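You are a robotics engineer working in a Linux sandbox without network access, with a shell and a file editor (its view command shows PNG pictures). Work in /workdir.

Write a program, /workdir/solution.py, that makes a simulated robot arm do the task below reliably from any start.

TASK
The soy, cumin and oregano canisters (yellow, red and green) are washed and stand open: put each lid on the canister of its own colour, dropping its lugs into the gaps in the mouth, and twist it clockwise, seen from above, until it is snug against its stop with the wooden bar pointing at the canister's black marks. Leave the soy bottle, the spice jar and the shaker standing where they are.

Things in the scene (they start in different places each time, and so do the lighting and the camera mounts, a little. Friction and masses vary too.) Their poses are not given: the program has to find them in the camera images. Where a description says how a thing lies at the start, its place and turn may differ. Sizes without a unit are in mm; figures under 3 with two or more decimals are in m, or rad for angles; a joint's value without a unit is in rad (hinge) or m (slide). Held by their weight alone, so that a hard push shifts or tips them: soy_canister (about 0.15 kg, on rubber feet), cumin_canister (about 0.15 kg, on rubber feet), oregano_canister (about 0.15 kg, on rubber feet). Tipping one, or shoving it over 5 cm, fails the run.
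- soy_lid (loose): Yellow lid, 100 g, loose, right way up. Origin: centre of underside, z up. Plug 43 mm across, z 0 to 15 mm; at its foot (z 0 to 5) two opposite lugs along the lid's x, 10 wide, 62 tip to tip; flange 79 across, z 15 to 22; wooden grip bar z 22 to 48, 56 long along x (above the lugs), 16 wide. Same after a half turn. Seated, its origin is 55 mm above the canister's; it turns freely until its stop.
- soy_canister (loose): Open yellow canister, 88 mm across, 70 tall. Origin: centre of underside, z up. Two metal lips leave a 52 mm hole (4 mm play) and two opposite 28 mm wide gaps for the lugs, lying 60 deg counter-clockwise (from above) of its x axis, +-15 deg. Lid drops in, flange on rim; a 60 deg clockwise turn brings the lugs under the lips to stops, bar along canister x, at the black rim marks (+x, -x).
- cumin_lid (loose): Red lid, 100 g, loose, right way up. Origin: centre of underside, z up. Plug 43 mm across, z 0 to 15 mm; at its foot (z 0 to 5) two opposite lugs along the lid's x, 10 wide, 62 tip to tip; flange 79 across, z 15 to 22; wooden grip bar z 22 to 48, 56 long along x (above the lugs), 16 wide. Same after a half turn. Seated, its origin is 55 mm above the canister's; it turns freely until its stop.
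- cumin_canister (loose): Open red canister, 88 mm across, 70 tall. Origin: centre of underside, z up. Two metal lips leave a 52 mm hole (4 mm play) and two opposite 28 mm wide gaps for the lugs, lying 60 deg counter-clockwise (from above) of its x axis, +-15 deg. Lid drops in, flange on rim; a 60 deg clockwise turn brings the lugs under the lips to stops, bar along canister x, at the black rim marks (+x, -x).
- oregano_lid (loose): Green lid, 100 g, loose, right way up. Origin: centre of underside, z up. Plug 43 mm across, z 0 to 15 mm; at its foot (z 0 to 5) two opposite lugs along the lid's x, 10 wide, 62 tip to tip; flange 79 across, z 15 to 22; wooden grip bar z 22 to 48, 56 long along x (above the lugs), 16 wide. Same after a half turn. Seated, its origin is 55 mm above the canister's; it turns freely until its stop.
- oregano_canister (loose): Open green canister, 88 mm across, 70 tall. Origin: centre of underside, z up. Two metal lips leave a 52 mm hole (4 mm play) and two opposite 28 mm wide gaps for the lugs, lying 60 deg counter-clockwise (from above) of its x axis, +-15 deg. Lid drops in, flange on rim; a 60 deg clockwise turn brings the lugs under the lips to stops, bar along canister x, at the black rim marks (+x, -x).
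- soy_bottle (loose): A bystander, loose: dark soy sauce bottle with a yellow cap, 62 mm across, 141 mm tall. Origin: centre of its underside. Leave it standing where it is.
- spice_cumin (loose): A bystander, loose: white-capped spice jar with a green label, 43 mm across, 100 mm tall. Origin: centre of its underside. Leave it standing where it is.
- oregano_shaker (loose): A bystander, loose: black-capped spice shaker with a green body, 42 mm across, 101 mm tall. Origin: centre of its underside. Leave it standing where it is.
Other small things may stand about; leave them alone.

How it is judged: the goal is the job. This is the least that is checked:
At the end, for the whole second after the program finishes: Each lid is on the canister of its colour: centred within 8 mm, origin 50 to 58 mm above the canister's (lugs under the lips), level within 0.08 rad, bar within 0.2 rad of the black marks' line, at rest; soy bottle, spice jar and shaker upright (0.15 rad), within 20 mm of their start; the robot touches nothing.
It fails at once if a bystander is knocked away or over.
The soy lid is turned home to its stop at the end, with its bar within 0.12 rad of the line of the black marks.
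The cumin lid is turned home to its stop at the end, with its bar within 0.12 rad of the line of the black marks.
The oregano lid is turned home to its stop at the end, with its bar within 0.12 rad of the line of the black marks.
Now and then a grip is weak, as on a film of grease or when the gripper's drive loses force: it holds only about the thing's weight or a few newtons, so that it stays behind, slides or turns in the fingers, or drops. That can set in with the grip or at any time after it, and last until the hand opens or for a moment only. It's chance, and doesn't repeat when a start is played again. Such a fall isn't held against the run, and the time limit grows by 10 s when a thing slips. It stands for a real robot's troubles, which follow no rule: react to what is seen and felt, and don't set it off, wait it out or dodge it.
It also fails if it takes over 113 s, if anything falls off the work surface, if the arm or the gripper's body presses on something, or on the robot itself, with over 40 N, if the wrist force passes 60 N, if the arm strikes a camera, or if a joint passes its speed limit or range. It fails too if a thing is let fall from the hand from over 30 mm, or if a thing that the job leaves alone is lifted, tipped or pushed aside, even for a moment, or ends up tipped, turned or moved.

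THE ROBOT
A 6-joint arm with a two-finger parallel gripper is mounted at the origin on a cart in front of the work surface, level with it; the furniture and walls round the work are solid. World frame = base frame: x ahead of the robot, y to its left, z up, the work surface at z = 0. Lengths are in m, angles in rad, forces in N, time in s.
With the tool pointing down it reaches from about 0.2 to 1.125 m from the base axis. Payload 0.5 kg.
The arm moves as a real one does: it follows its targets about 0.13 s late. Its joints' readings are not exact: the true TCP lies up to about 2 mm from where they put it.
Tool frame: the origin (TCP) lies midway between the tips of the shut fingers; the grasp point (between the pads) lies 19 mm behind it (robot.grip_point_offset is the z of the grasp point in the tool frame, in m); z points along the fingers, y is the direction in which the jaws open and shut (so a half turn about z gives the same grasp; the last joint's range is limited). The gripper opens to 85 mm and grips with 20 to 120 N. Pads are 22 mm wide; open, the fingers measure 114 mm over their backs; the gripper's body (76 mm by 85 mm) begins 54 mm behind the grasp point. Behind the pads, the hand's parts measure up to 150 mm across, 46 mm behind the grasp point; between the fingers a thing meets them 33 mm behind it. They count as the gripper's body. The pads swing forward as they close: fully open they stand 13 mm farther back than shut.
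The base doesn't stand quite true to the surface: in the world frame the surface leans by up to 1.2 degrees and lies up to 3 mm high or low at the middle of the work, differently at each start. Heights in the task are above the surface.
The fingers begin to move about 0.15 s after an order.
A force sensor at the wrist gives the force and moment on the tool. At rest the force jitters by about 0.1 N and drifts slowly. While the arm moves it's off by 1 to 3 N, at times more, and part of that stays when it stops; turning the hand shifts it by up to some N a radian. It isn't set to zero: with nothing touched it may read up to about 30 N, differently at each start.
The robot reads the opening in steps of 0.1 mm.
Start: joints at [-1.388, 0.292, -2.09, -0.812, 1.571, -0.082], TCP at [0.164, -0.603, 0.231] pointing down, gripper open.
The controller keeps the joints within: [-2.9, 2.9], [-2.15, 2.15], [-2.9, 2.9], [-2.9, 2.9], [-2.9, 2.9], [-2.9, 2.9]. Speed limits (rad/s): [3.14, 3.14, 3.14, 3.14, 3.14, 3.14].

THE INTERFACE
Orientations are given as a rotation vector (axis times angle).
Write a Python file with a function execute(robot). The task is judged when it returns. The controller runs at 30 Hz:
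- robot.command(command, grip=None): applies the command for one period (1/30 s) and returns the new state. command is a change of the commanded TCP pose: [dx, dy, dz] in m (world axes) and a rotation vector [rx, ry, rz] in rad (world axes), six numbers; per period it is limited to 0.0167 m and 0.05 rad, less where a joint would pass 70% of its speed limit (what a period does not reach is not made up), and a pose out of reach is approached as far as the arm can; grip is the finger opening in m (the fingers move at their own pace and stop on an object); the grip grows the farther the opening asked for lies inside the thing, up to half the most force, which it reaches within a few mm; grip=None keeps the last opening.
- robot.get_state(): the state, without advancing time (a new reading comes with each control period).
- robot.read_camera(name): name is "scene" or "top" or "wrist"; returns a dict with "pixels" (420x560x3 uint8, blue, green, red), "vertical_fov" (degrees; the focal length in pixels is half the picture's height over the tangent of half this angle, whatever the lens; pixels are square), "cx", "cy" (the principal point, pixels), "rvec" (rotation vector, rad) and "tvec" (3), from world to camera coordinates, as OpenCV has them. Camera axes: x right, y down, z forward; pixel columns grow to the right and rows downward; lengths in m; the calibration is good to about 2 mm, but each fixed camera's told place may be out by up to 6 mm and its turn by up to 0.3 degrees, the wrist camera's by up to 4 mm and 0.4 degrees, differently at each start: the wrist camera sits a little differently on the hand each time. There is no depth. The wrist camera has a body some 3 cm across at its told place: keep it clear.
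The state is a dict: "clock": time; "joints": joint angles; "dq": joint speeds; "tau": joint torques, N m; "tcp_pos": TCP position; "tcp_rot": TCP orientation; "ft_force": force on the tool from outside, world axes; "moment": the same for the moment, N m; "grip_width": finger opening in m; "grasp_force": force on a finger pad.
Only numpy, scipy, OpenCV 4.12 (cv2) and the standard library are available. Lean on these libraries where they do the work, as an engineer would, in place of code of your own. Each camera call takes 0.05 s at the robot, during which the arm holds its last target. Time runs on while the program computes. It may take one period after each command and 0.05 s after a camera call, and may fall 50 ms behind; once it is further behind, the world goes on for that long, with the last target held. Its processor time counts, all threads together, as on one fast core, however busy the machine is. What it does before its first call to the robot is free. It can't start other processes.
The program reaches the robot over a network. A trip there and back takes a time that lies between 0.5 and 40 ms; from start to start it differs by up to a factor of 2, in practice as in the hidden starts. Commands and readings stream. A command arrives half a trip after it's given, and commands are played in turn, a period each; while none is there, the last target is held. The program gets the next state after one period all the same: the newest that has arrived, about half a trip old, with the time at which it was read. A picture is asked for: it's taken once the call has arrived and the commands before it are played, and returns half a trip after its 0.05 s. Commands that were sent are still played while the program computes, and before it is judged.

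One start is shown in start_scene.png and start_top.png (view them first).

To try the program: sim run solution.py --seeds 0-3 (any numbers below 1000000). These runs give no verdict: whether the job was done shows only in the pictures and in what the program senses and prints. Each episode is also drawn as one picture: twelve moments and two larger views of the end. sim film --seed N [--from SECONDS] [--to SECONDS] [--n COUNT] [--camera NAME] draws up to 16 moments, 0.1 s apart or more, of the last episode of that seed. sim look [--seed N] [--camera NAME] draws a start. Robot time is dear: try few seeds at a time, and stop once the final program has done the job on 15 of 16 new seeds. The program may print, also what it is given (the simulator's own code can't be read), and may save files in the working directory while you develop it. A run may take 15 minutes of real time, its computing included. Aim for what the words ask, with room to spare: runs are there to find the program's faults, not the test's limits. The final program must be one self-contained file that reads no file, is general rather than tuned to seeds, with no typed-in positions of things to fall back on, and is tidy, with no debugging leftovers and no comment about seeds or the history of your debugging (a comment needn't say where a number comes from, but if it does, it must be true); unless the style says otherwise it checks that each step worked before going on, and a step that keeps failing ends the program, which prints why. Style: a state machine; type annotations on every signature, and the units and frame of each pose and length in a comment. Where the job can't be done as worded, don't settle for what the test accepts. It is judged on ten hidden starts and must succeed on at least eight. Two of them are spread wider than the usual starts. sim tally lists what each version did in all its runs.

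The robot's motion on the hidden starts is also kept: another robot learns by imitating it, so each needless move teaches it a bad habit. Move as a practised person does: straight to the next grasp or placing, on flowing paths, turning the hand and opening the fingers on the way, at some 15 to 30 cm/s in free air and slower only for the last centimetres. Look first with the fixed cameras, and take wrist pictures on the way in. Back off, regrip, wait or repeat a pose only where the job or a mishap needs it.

View /workdir/start_scene.png

View /workdir/start_top.png

```bash
cd /workdir; ls -la; sim --help; sim run --help; sim look --help; sim film --help; nproc; python3 -V
```

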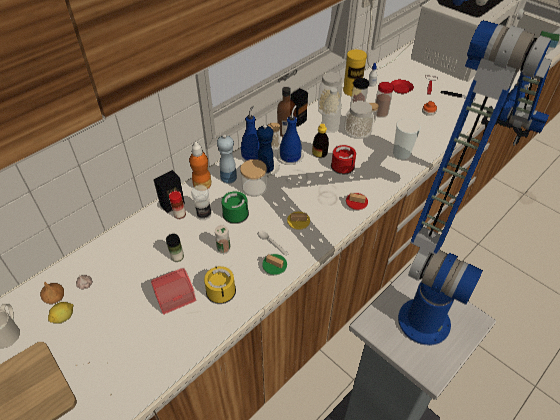

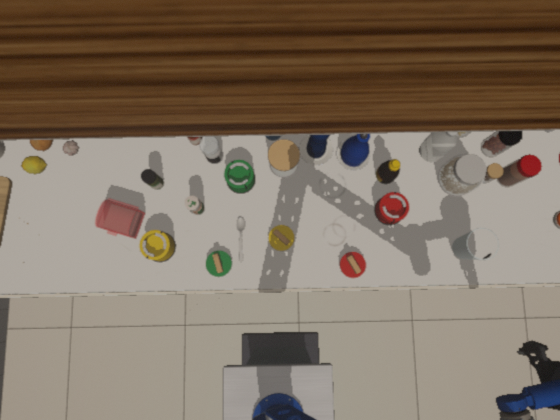

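```text
total 696
drwxr-xr-x  3 agent agent   4096 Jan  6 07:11 .
drwxr-xr-x 23 root  root    4096 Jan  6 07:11 ..
drwxr-xr-x  2 agent agent   4096 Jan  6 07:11 pics
-rw-r--r--  1 agent agent 424058 Jan  1  1970 start_scene.png
-rw-r--r--  1 agent agent 270854 Jan  1  1970 start_top.png
usage: sim [-h] {run,look,film,tally} ...

positional arguments:
  {run,look,film,tally}

options:
  -h, --help            show this help message and exit
usage: sim run [-h] [--seeds SEEDS] [--film] program

positional arguments:
  program

options:
  -h, --help     show this help message and exit
  --seeds SEEDS
  --film
usage: sim look [-h] [--seed SEED] [--camera CAMERA]

options:
  -h, --help       show this help message and exit
  --seed SEED
  --camera CAMERA
usage: sim film [-h] [--seed SEED] [--from START] [--to STOP] [--n N]
                [--camera CAMERA]

options:
  -h, --help       show this help message and exit
  --seed SEED
  --from START
  --to STOP
  --n N
  --camera CAMERA
4
Python 3.13.15
```

```bash
cd /workdir; mkdir -p dev; cat > dev/grab.py <<'E'
import numpy as np, cv2, pickle, time, os
def execute(robot):
    s=robot.get_state(); print(s); print([a for a in dir(robot) if not a.startswith('_')], robot.grip_point_offset)
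    d={'state':s}
    for n in ('scene','top','wrist'):
        c=robot.read_camera(n); d[n]=c
        R=cv2.Rodrigues(np.array(c['rvec'],float))[0]
        print(n,{k:v for k,v in c.items() if k!='pixels'}, -R.T@np.array(c['tvec']), R)
    k=len([f for f in os.listdir('/workdir/dev') if f.startswith('g_')])
    pickle.dump(d,open('/workdir/dev/g_%d.pkl'%int(time.time()*1000),'wb'))
E
time sim run dev/grab.py --seeds 0-0; ls dev pics; for s in 1 2 3; do sim look --seed $s --camera top; done; sim look --seed 1 --camera wrist
```

```text
seed 0: ran (1.46 s)
  peaks (forces smoothed over 0.04 s; joint_speed as a share of its limit): {'wrist_N': 0.06, 'joint_speed': 0.0}
  printed:
    {'clock': 0.0, 'joints': array([-1.38779911,  0.29267697, -2.09175908, -0.81106532,  1.57080197,
           -0.08180842]), 'dq': array([ 9.66566510e-04,  1.72150775e-04, -2.22235686e-03,  5.80402889e-05,
           -1.61566607e-03, -1.93676862e-04]), 'tau': array([-2.58669090e-02, -1.71720536e+01,  9.33475248e+00, -1.80234668e+00,
           -1.06505349e-02,  1.62036292e-02]), 'tcp_pos': array([ 0.1634326 , -0.6023958 ,  0.23014649]), 'tcp_rot': array([-2.49388954,  1.90767984,  0.00299279]), 'ft_force': array([ 2.45068994,  4.38003082, -7.31548797]), 'moment': array([ 0.14936514, -0.01516089,  0.04246322]), 'grasp_force': 0.0, 'grip_width': 0.08544500000000001}
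    ['PlanningError', 'command', 'get_state', 'grip_point_offset', 'read_camera'] -0.0187
    scene {'vertical_fov': 45.958794369840305, 'cx': 280.5357761508826, 'cy': 206.21437379683408, 'rvec': array([ 0.97269485, -2.51123791,  0.95068281]), 'tvec': array([0.40129738, 0.32806831, 1.44045678])} [-0.22138609  0.778793    1.29925125] [[-0.73216971 -0.68063949 -0.02563961]
     [-0.49302186  0.555569   -0.66953158]
     [ 0.46995421 -0.47756986 -0.74234094]]
    top {'vertical_fov': 49.663868580355945, 'cx': 284.0918422382078, 'cy': 214.23697150623278, 'rvec': array([ 2.12266226, -2.11889777,  0.18643454]), 'tvec': array([-0.00770243,  0.61284418,  1.26694155])} [ 0.37033612 -0.0186352   1.35767525] [[ 2.58420560e-03 -9.99958318e-01 -8.75689345e-03]
     [-9.83065493e-01 -9.35762534e-04 -1.83252181e-01]
     [ 1.83236348e-01  9.08216109e-03 -9.83026935e-01]]
    wrist {'vertical_fov': 52.79422368797176, 'cx': 281.31835567900487, 'cy': 215.1048373890773, 'rvec': array([-0.40523251,  3.04962423,  0.42083633]), 'tvec': array([0.00894657, 0.56529415, 0.54615231])} [ 0.18959924 -0.66569432  0.37258968] [[-9.65281074e-01 -2.61212957e-01  4.88501794e-04]
     [-2.51318042e-01  9.29222219e-01  2.70897231e-01]
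     [-7.12157935e-02  2.61369201e-01 -9.62608151e-01]]
1 run
dev:
g_1799219503999.pkl
grab.py

pics:
picture: /workdir/pics/look_1.png
picture: /workdir/pics/look_2.png
picture: /workdir/pics/look_3.png
picture: /workdir/pics/look_4.png

real	0m7.450s
user	0m0.025s
sys	0m0.000s
```

View /workdir/pics/look_1.png

View /workdir/pics/look_2.png

View /workdir/pics/look_3.png

View /workdir/pics/look_4.png

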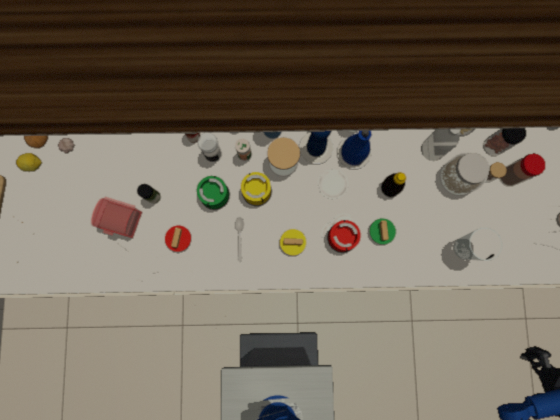

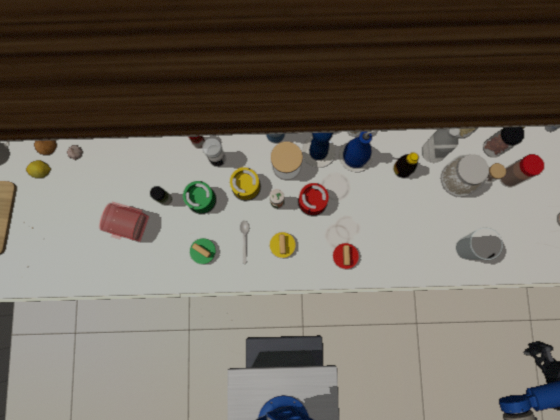

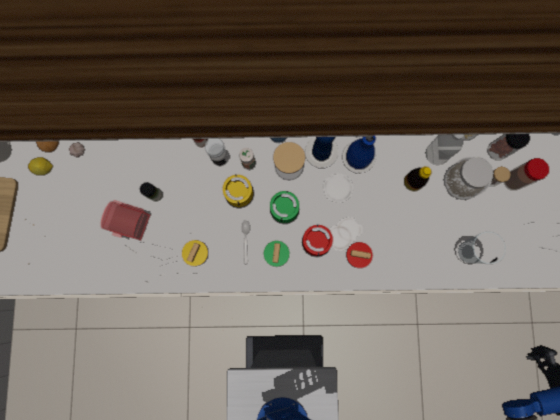

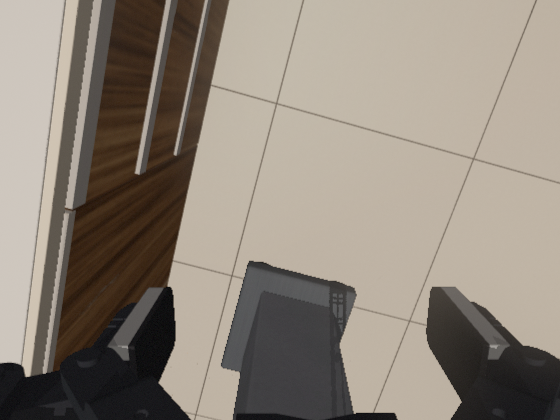

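```bash
cd /workdir; sed -i 's/print(s); print(.*$//; /^        print(n/d' dev/grab.py; sed -i 's/; $//' dev/grab.py; sim run dev/grab.py --seeds 1-9 | tail -3; cd dev; i=0; for f in $(ls g_*.pkl | sort); do mv $f fix$i.pkl; i=$((i+1)); done; ls
cat > v.py <<'E'
import pickle,cv2,numpy as np
ims=[]
for i in range(10):
    d=pickle.load(open(f'fix{i}.pkl','rb'))
    ims.append(cv2.resize(d['top']['pixels'][120:300,90:460],None,fx=2,fy=2,interpolation=cv2.INTER_CUBIC))
    for n in ('top','scene','wrist'):
        c=d[n];R=cv2.Rodrigues(c['rvec'])[0];p=-R.T@c['tvec']
        if n=='wrist':
            Rt=cv2.Rodrigues(d['state']['tcp_rot'])[0]; print(n,np.round(Rt.T@(p-d['state']['tcp_pos']),4),np.round(cv2.Rodrigues(Rt.T@R.T)[0].ravel(),4),c['vertical_fov'],c['cx'],c['cy'])
        else: print(n,p.round(3),round(c['vertical_fov'],2),end=' ')
cv2.imwrite('o.png',np.vstack([np.hstack(ims[i:i+2]) for i in range(0,10,2)]))
d=pickle.load(open(f'fix0.pkl','rb'))
cv2.imwrite('o2.png',cv2.resize(d['scene']['pixels'][40:340,120:460],None,fx=4,fy=4,interpolation=cv2.INTER_CUBIC))
E
python3 v.py
```

View /workdir/dev/o.png

View /workdir/dev/o2.png

```text
seed 9: ran (1.46 s)
  peaks (forces smoothed over 0.04 s; joint_speed as a share of its limit): {'wrist_N': 0.07, 'joint_speed': 0.0}
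9 run
fix0.pkl
fix1.pkl
fix2.pkl
fix3.pkl
fix4.pkl
fix5.pkl
fix6.pkl
fix7.pkl
fix8.pkl
fix9.pkl
grab.py
top [ 0.37  -0.019  1.358] 49.66 scene [-0.221  0.779  1.299] 45.96 wrist [ 0.0676 -0.0087 -0.1426] [-0.2138 -0.2128  1.5609] 52.79422368797176 281.31835567900487 215.1048373890773
top [ 0.392 -0.013  1.354] 49.66 scene [-0.184  0.813  1.302] 45.96 wrist [ 0.0676 -0.0087 -0.1426] [-0.2138 -0.2128  1.5609] 52.79422368797176 281.31835567900487 215.1048373890773
top [ 0.344 -0.03   1.367] 49.66 scene [-0.243  0.797  1.286] 45.96 wrist [ 0.0676 -0.0087 -0.1426] [-0.2138 -0.2128  1.5609] 52.79422368797176 281.31835567900487 215.1048373890773
top [ 0.351 -0.041  1.378] 49.66 scene [-0.231  0.775  1.304] 45.96 wrist [ 0.0678 -0.0087 -0.1429] [-0.2134 -0.2124  1.5609] 52.79422368797176 281.31835567900487 215.1048373890773
top [ 0.388 -0.011  1.353] 49.66 scene [-0.195  0.82   1.321] 45.96 wrist [ 0.0677 -0.0087 -0.1428] [-0.2135 -0.2125  1.5609] 52.79422368797176 281.31835567900487 215.1048373890773
top [ 0.347 -0.039  1.376] 49.66 scene [-0.214  0.799  1.302] 45.96 wrist [ 0.0678 -0.0087 -0.1429] [-0.2134 -0.2124  1.5609] 52.79422368797176 281.31835567900487 215.1048373890773
top [ 0.374 -0.039  1.384] 49.66 scene [-0.185  0.816  1.329] 45.96 wrist [ 0.0678 -0.0087 -0.1429] [-0.2135 -0.2124  1.5609] 52.79422368797176 281.31835567900487 215.1048373890773
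top [ 0.358 -0.027  1.346] 49.66 scene [-0.248  0.779  1.291] 45.96 wrist [ 0.0676 -0.0087 -0.1426] [-0.2138 -0.2128  1.5609] 52.79422368797176 281.31835567900487 215.1048373890773
top [ 0.355 -0.007  1.37 ] 49.66 scene [-0.228  0.815  1.312] 45.96 wrist [ 0.0678 -0.0087 -0.1429] [-0.2135 -0.2125  1.5609] 52.79422368797176 281.31835567900487 215.1048373890773
top [ 0.362 -0.011  1.377] 49.66 scene [-0.208  0.835  1.292] 45.96 wrist [ 0.0676 -0.0087 -0.1426] [-0.2138 -0.2128  1.5609] 52.79422368797176 281.31835567900487 215.1048373890773
```

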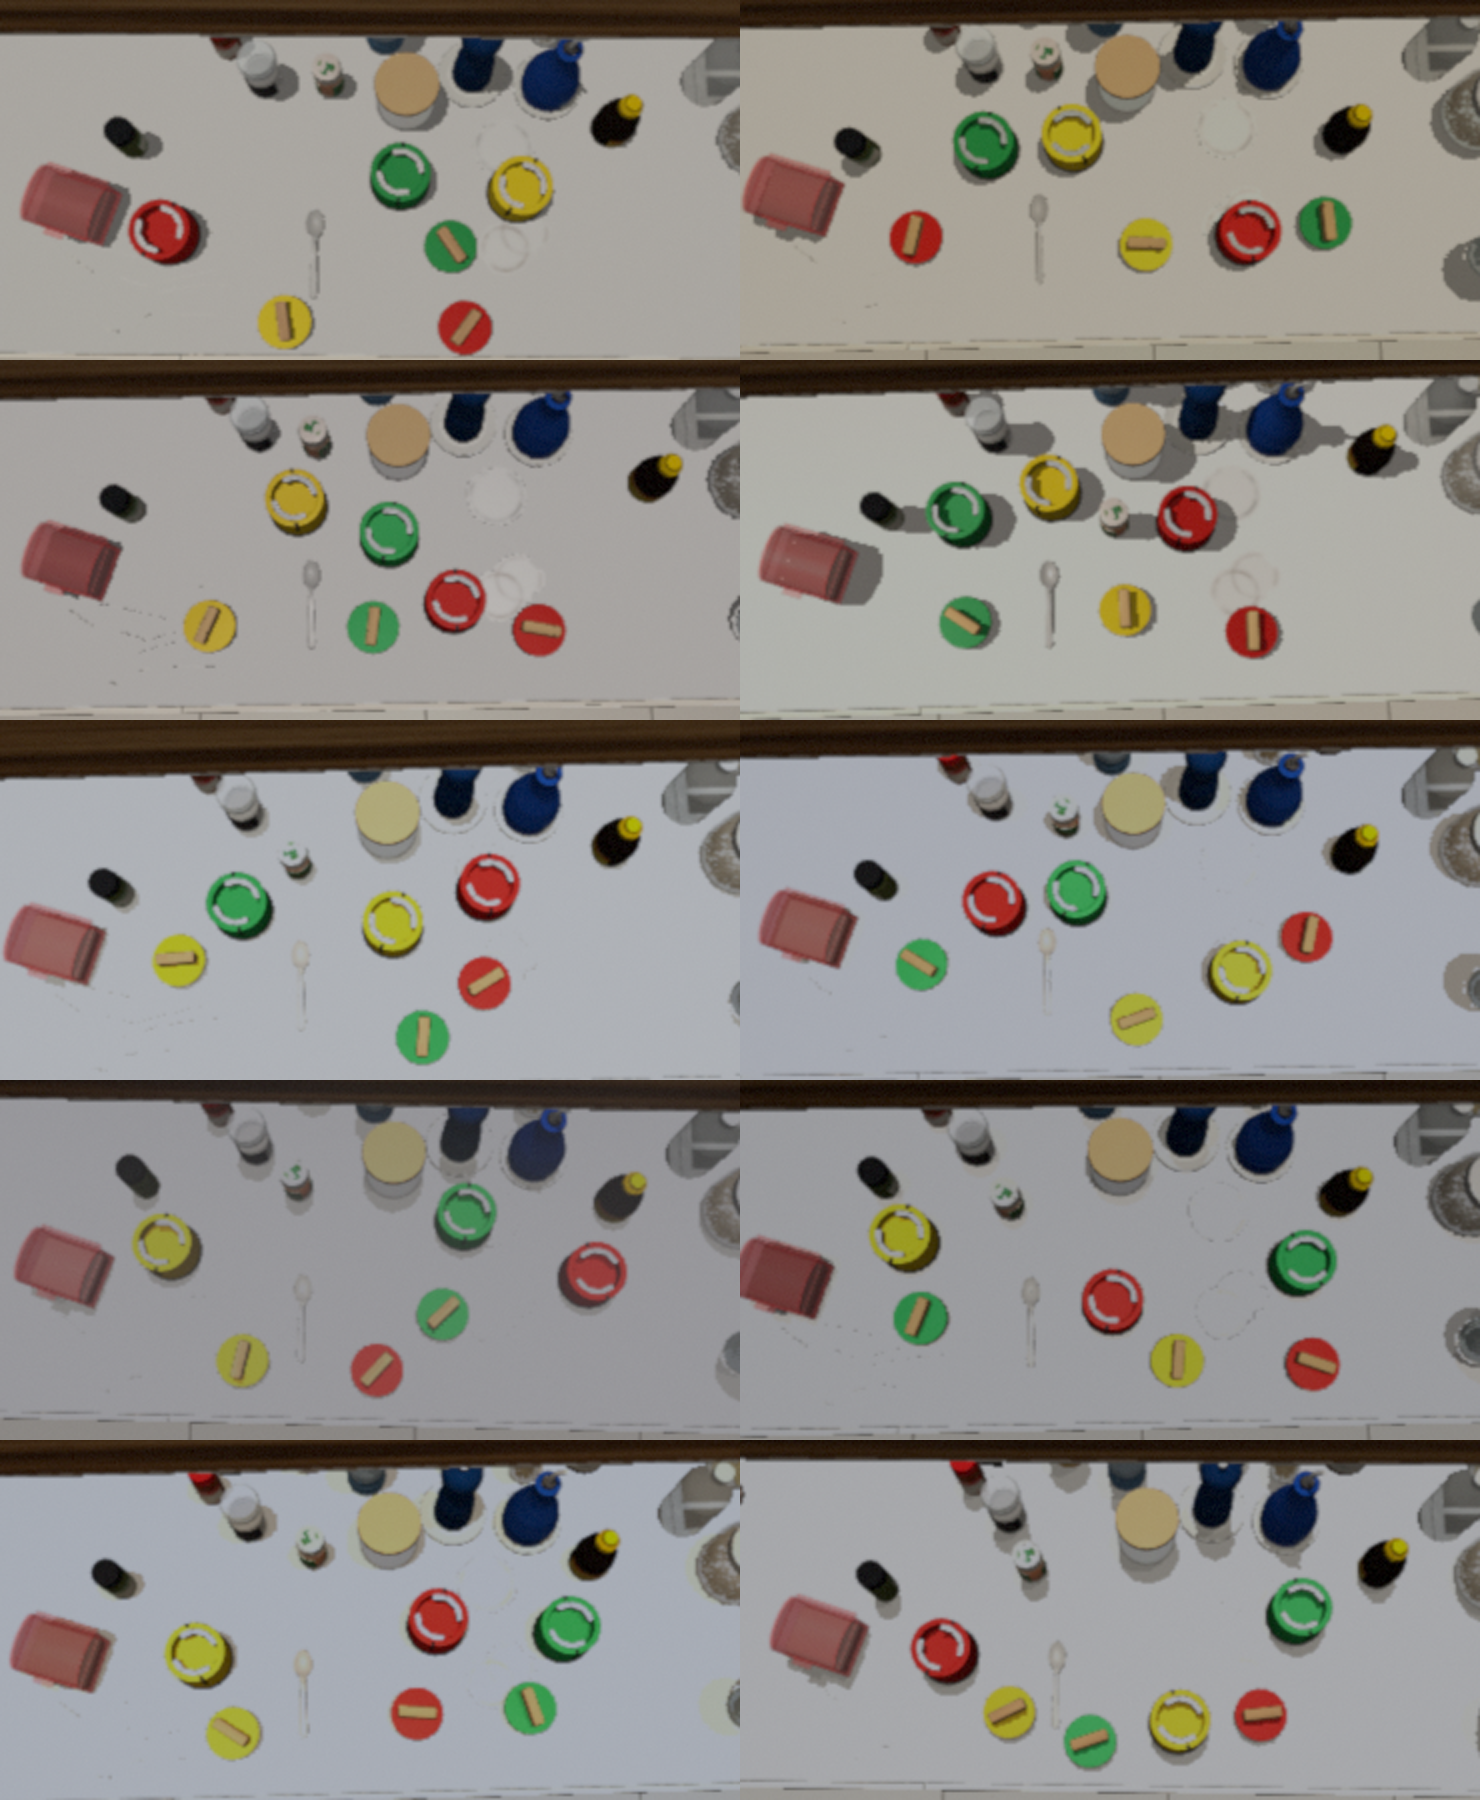

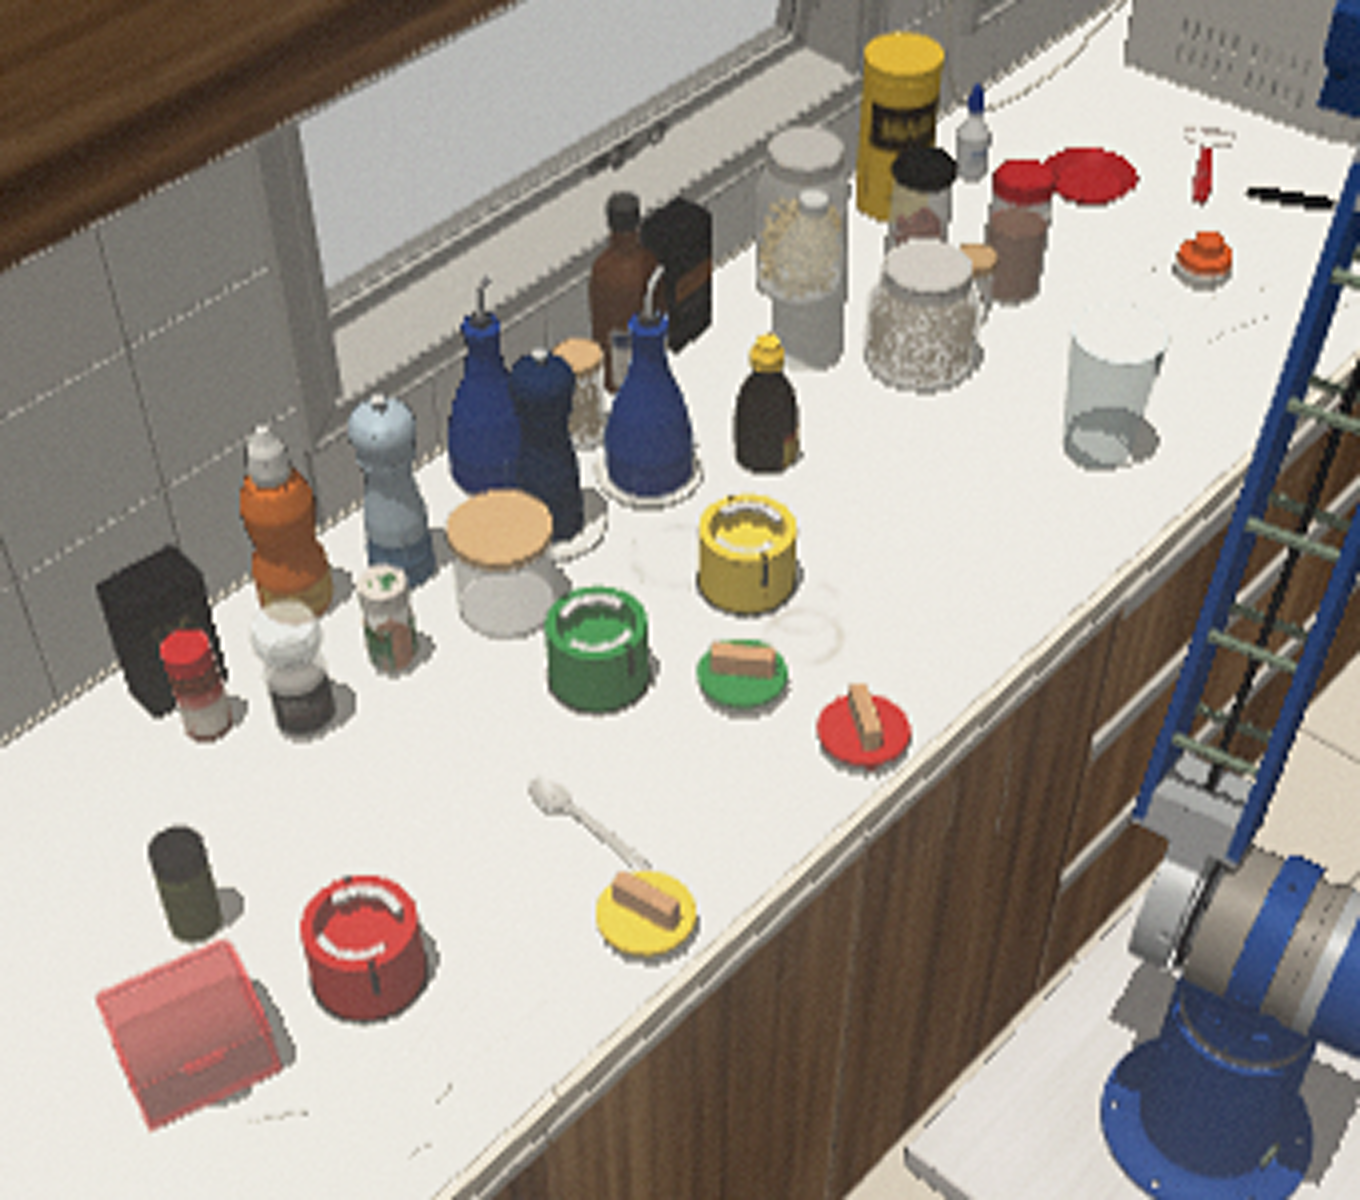

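```bash
cd /workdir/dev; cat > u.py <<'E'
import pickle,cv2,numpy as np
def KRt(c):
    f=210/np.tan(np.radians(c['vertical_fov'])/2)
    return np.array([[f,0,c['cx']],[0,f,c['cy']],[0,0,1]]),cv2.Rodrigues(np.array(c['rvec'],float))[0],np.array(c['tvec'],float)
def proj(c,P):
    K,R,t=KRt(c);q=(np.asarray(P)@R.T+t)@K.T;return q[...,:2]/q[...,2:]
def ray(c,uv):
    K,R,t=KRt(c);d=R.T@np.linalg.inv(K)@[*uv,1];return -R.T@t,d/np.linalg.norm(d)
def back(c,uv,z):
    o,d=ray(c,uv);return o+d*(z-o[2])/d[2]
def rect(c,z,x0,x1,y0,y1,res):
    X,Y=np.meshgrid(np.arange(x1,x0,-res),np.arange(y1,y0,-res),indexing='ij')
    uv=proj(c,np.stack([X,Y,0*X+z],-1)).astype(np.float32)
    return cv2.remap(c['pixels'],uv[...,0],uv[...,1],cv2.INTER_CUBIC)
def tri(c1,u1,c2,u2):
    o1,d1=ray(c1,u1);o2,d2=ray(c2,u2)
    s=np.linalg.lstsq(np.c_[d1,-d2],o2-o1,rcond=None)[0];a,b=o1+s[0]*d1,o2+s[1]*d2
    return ((a+b)/2).round(3),np.linalg.norm(a-b).round(4)
E
cat > v.py <<'E'
from u import *
d=pickle.load(open('fix0.pkl','rb'));T,S=d['top'],d['scene']
t=lambda x,y:((x+.5)/2-.5+90,(y+.5)/2-.5+120); s=lambda x,y:((x+.5)/4-.5+120,(y+.5)/4-.5+40)
for n,a,b in [('soycap',(631,105),(767,345)),('jar',(406,82),(499,525)),('vase',(574,46),(656,275)),('shaker',(120,130),(175,848)),('red',(161,229),(361,922)),('green',(401,173),(597,618)),('yel',(522,185),(748,525)),('ylid',(284,320),(646,893)),('glassmill',(258,62),(287,625)),('rlid',(466,326),(866,712))]:
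    print(n,tri(T,t(*a),S,s(*b)))
print('mill',back(S,s(548,535),0),'glass',back(S,s(1100,440),0), 'edge',back(T,(280,297),0))
# cabinet lower front edge
o,d1=ray(T,(200,137));o,d2=ray(T,(400,138));n=np.cross(d1,d2)
for uv in [s(0,270),s(510,2)]:
    p,e=ray(S,uv);print('cab',p+e*((o-p)@n)/(e@n))
a=rect(T,0,0.3,0.9,-0.75,0.75,0.001);b=rect(S,0,0.3,0.9,-0.75,0.75,0.001)
for im in(a,b):
  for k in range(50,1500,100): cv2.line(im,(k,0),(k,600),(255,0,255),1)
  for k in range(0,600,100): cv2.line(im,(0,k),(1500,k),(255,0,255),1)
cv2.imwrite('o.png',np.vstack([a,b]))
E
python3 v.py
```

View /workdir/dev/o.png

```text
soycap (array([ 0.718, -0.35 ,  0.121]), np.float64(0.0088))
jar (array([ 0.76 , -0.035,  0.09 ]), np.float64(0.0118))
vase (array([ 0.764, -0.25 ,  0.236]), np.float64(0.0094))
shaker (array([0.689, 0.378, 0.09 ]), np.float64(0.0083))
red (array([0.549, 0.318, 0.063]), np.float64(0.0098))
green (array([ 0.631, -0.027,  0.066]), np.float64(0.0084))
yel (array([ 0.614, -0.203,  0.06 ]), np.float64(0.0104))
ylid (array([0.42 , 0.141, 0.035]), np.float64(0.0103))
glassmill (array([0.785, 0.179, 0.113]), np.float64(0.0058))
rlid (array([ 0.412, -0.122,  0.028]), np.float64(0.011))
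mill [ 0.78190167 -0.11922197  0.        ] glass [ 0.47029834 -0.57097784  0.        ] edge [0.3755866  0.00531272 0.        ]
cab [0.62561327 0.39275959 0.66907856]
cab [0.62669728 0.01335479 0.66004768]
```

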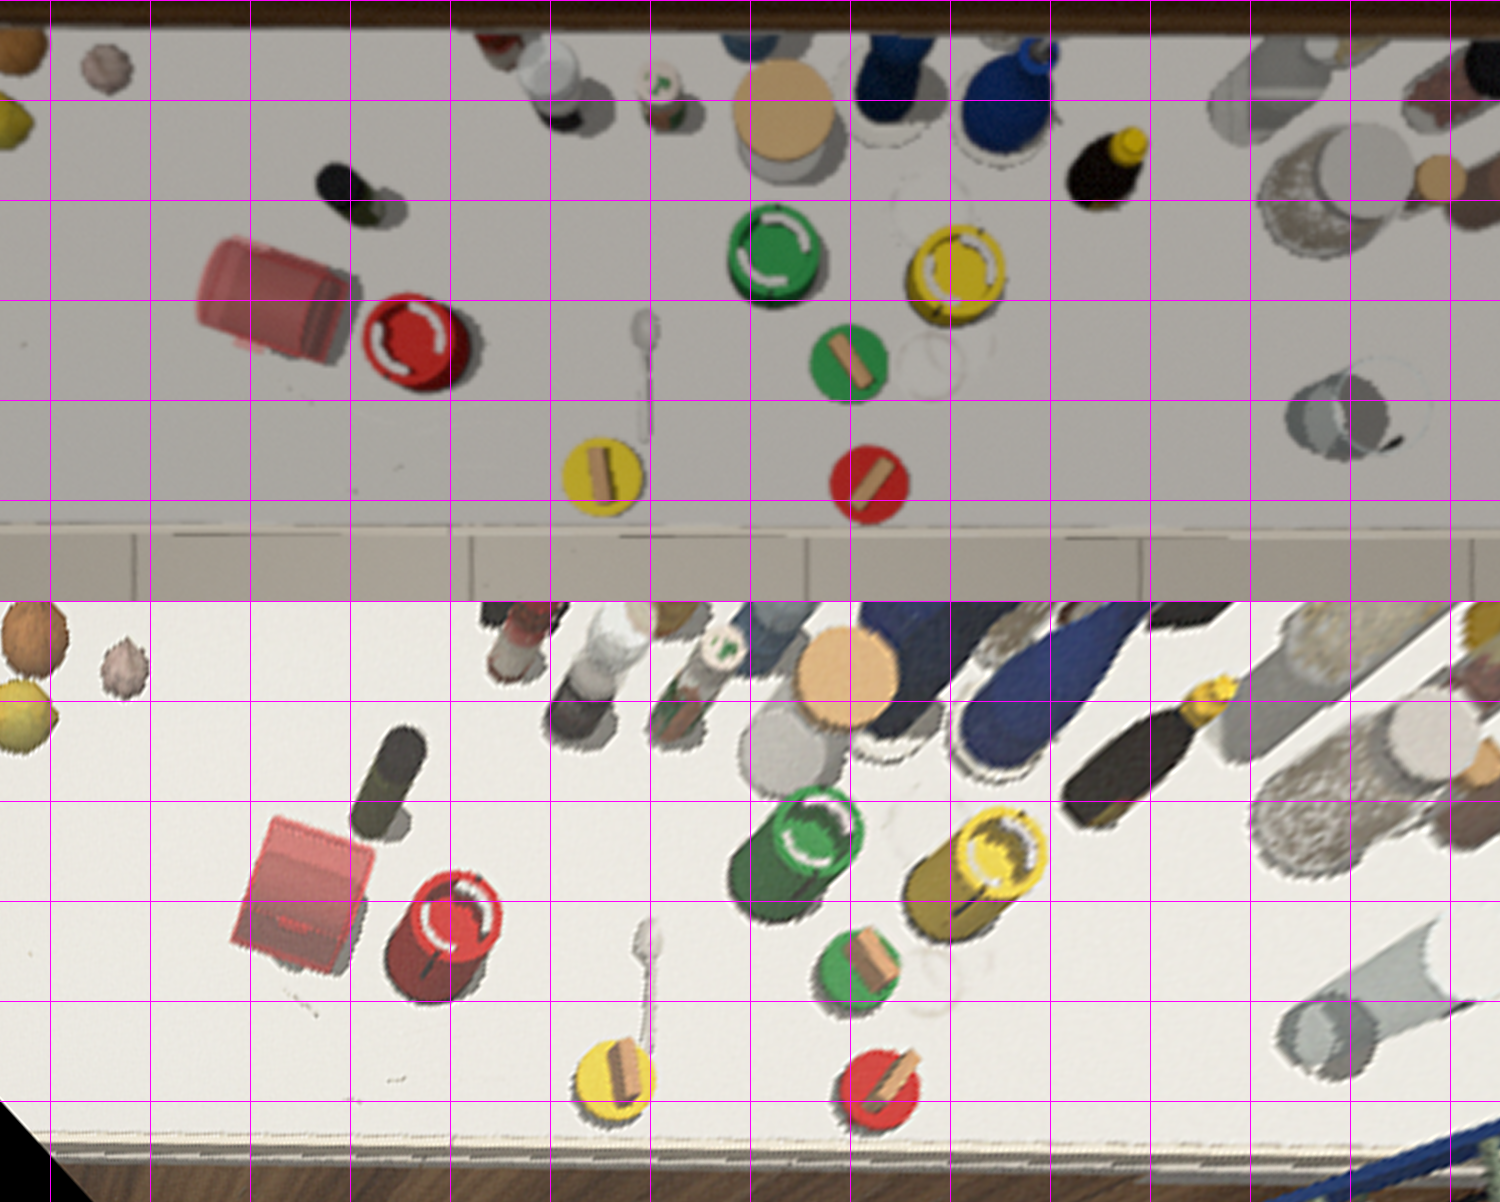

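```bash
cd /workdir; cat > dev/explore.py <<'E'
import numpy as np, cv2, pickle, time
from scipy.spatial.transform import Rotation as Rot
def execute(robot):
    s=robot.get_state(); log=[]; pics=[]
    P=s['tcp_pos'].copy(); R=Rot.from_rotvec(s['tcp_rot'])
    st={'P':P,'R':R,'s':s}
    def yawR(y): return Rot.from_euler('z',y)*Rot.from_euler('x',np.pi)
    def step(p,r,g=None,tag=''):
        st['s']=robot.command(np.r_[p-st['P'],(r*st['R'].inv()).as_rotvec()],g); st['P']=p; st['R']=r
        log.append(dict(st['s'],cmd=p.copy(),cr=r.as_rotvec(),tag=tag))
    def pic(tag,n='wrist'):
        c=robot.read_camera(n); pics.append(dict(c,tag=tag,state=st['s'],after=robot.get_state()))
    def move(p,y,T,g=None,tag='',shots=()):
        p0,r0=st['P'],st['R']; d=(yawR(y)*r0.inv()).as_rotvec(); n=int(T*30)
        for i in range(1,n+1):
            u=i/n; u=u*u*(3-2*u)
            step(p0+(np.array(p)-p0)*u,Rot.from_rotvec(d*u)*r0,g,tag)
            if i in shots: pic(tag+str(i))
    def wait(T,g=None,tag='wait'):
        for i in range(int(T*30)): step(st['P'],st['R'],g,tag)
    wait(.3)
    move([.56,-.2,.2],0,2.8,tag='a',shots=(60,)); wait(.4); pic('overcan')
    move([.412,-.122,.16],-.65,1.3,0.05,tag='b',shots=(20,)); wait(.4); pic('overlid'); 
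    move([.412,-.122,.09],-.65,.8,tag='c',shots=(12,)); wait(.4); pic('low')
    move([.412,-.122,.03],-.65,1,tag='d'); wait(.4); pic('at')
    wait(1,0.0,'close'); pic('closed')
    move([.412,-.122,.16],-.65,1,tag='up'); wait(.5); pic('held')
    move([.50,.27,.16],.9,2.5,tag='carry',shots=(50,)); wait(.4); pic('near'); pic('sc','scene')
    move([.549,.318,.16],.9,.8,tag='e'); wait(.4); pic('hover')
    move([.549,.318,.115],.9,.8,tag='f'); wait(.4); pic('hover2');pic('top','top')
    pickle.dump((log,pics),open('/workdir/dev/ex1.pkl','wb'))
E
sim run dev/explore.py --seeds 0-0; cd dev; cat > v.py <<'E'
from u import *
log,pics=pickle.load(open('ex1.pkl','rb'))
ims=[]
for p in pics:
    im=p['pixels'].copy();cv2.putText(im,p['tag'],(5,20),0,.7,(255,0,255),2);ims.append(im)
while len(ims)%3: ims.append(0*ims[0])
cv2.imwrite('o.png',np.vstack([np.hstack(ims[i:i+3]) for i in range(0,len(ims),3)]))
E
python3 v.py; python3 -c "import matplotlib"
```

View /workdir/dev/o.png

```text
seed 0: ran (17.71 s)
  peaks (forces smoothed over 0.04 s; joint_speed as a share of its limit): {'wrist_N': 9.13, 'joint_speed': 0.24}
seed 0 drawn, picture: /workdir/pics/film_11_0.png
1 run
Traceback (most recent call last):
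  File "<string>", line 1, in <module>
    import matplotlib
ModuleNotFoundError: No module named 'matplotlib'
```

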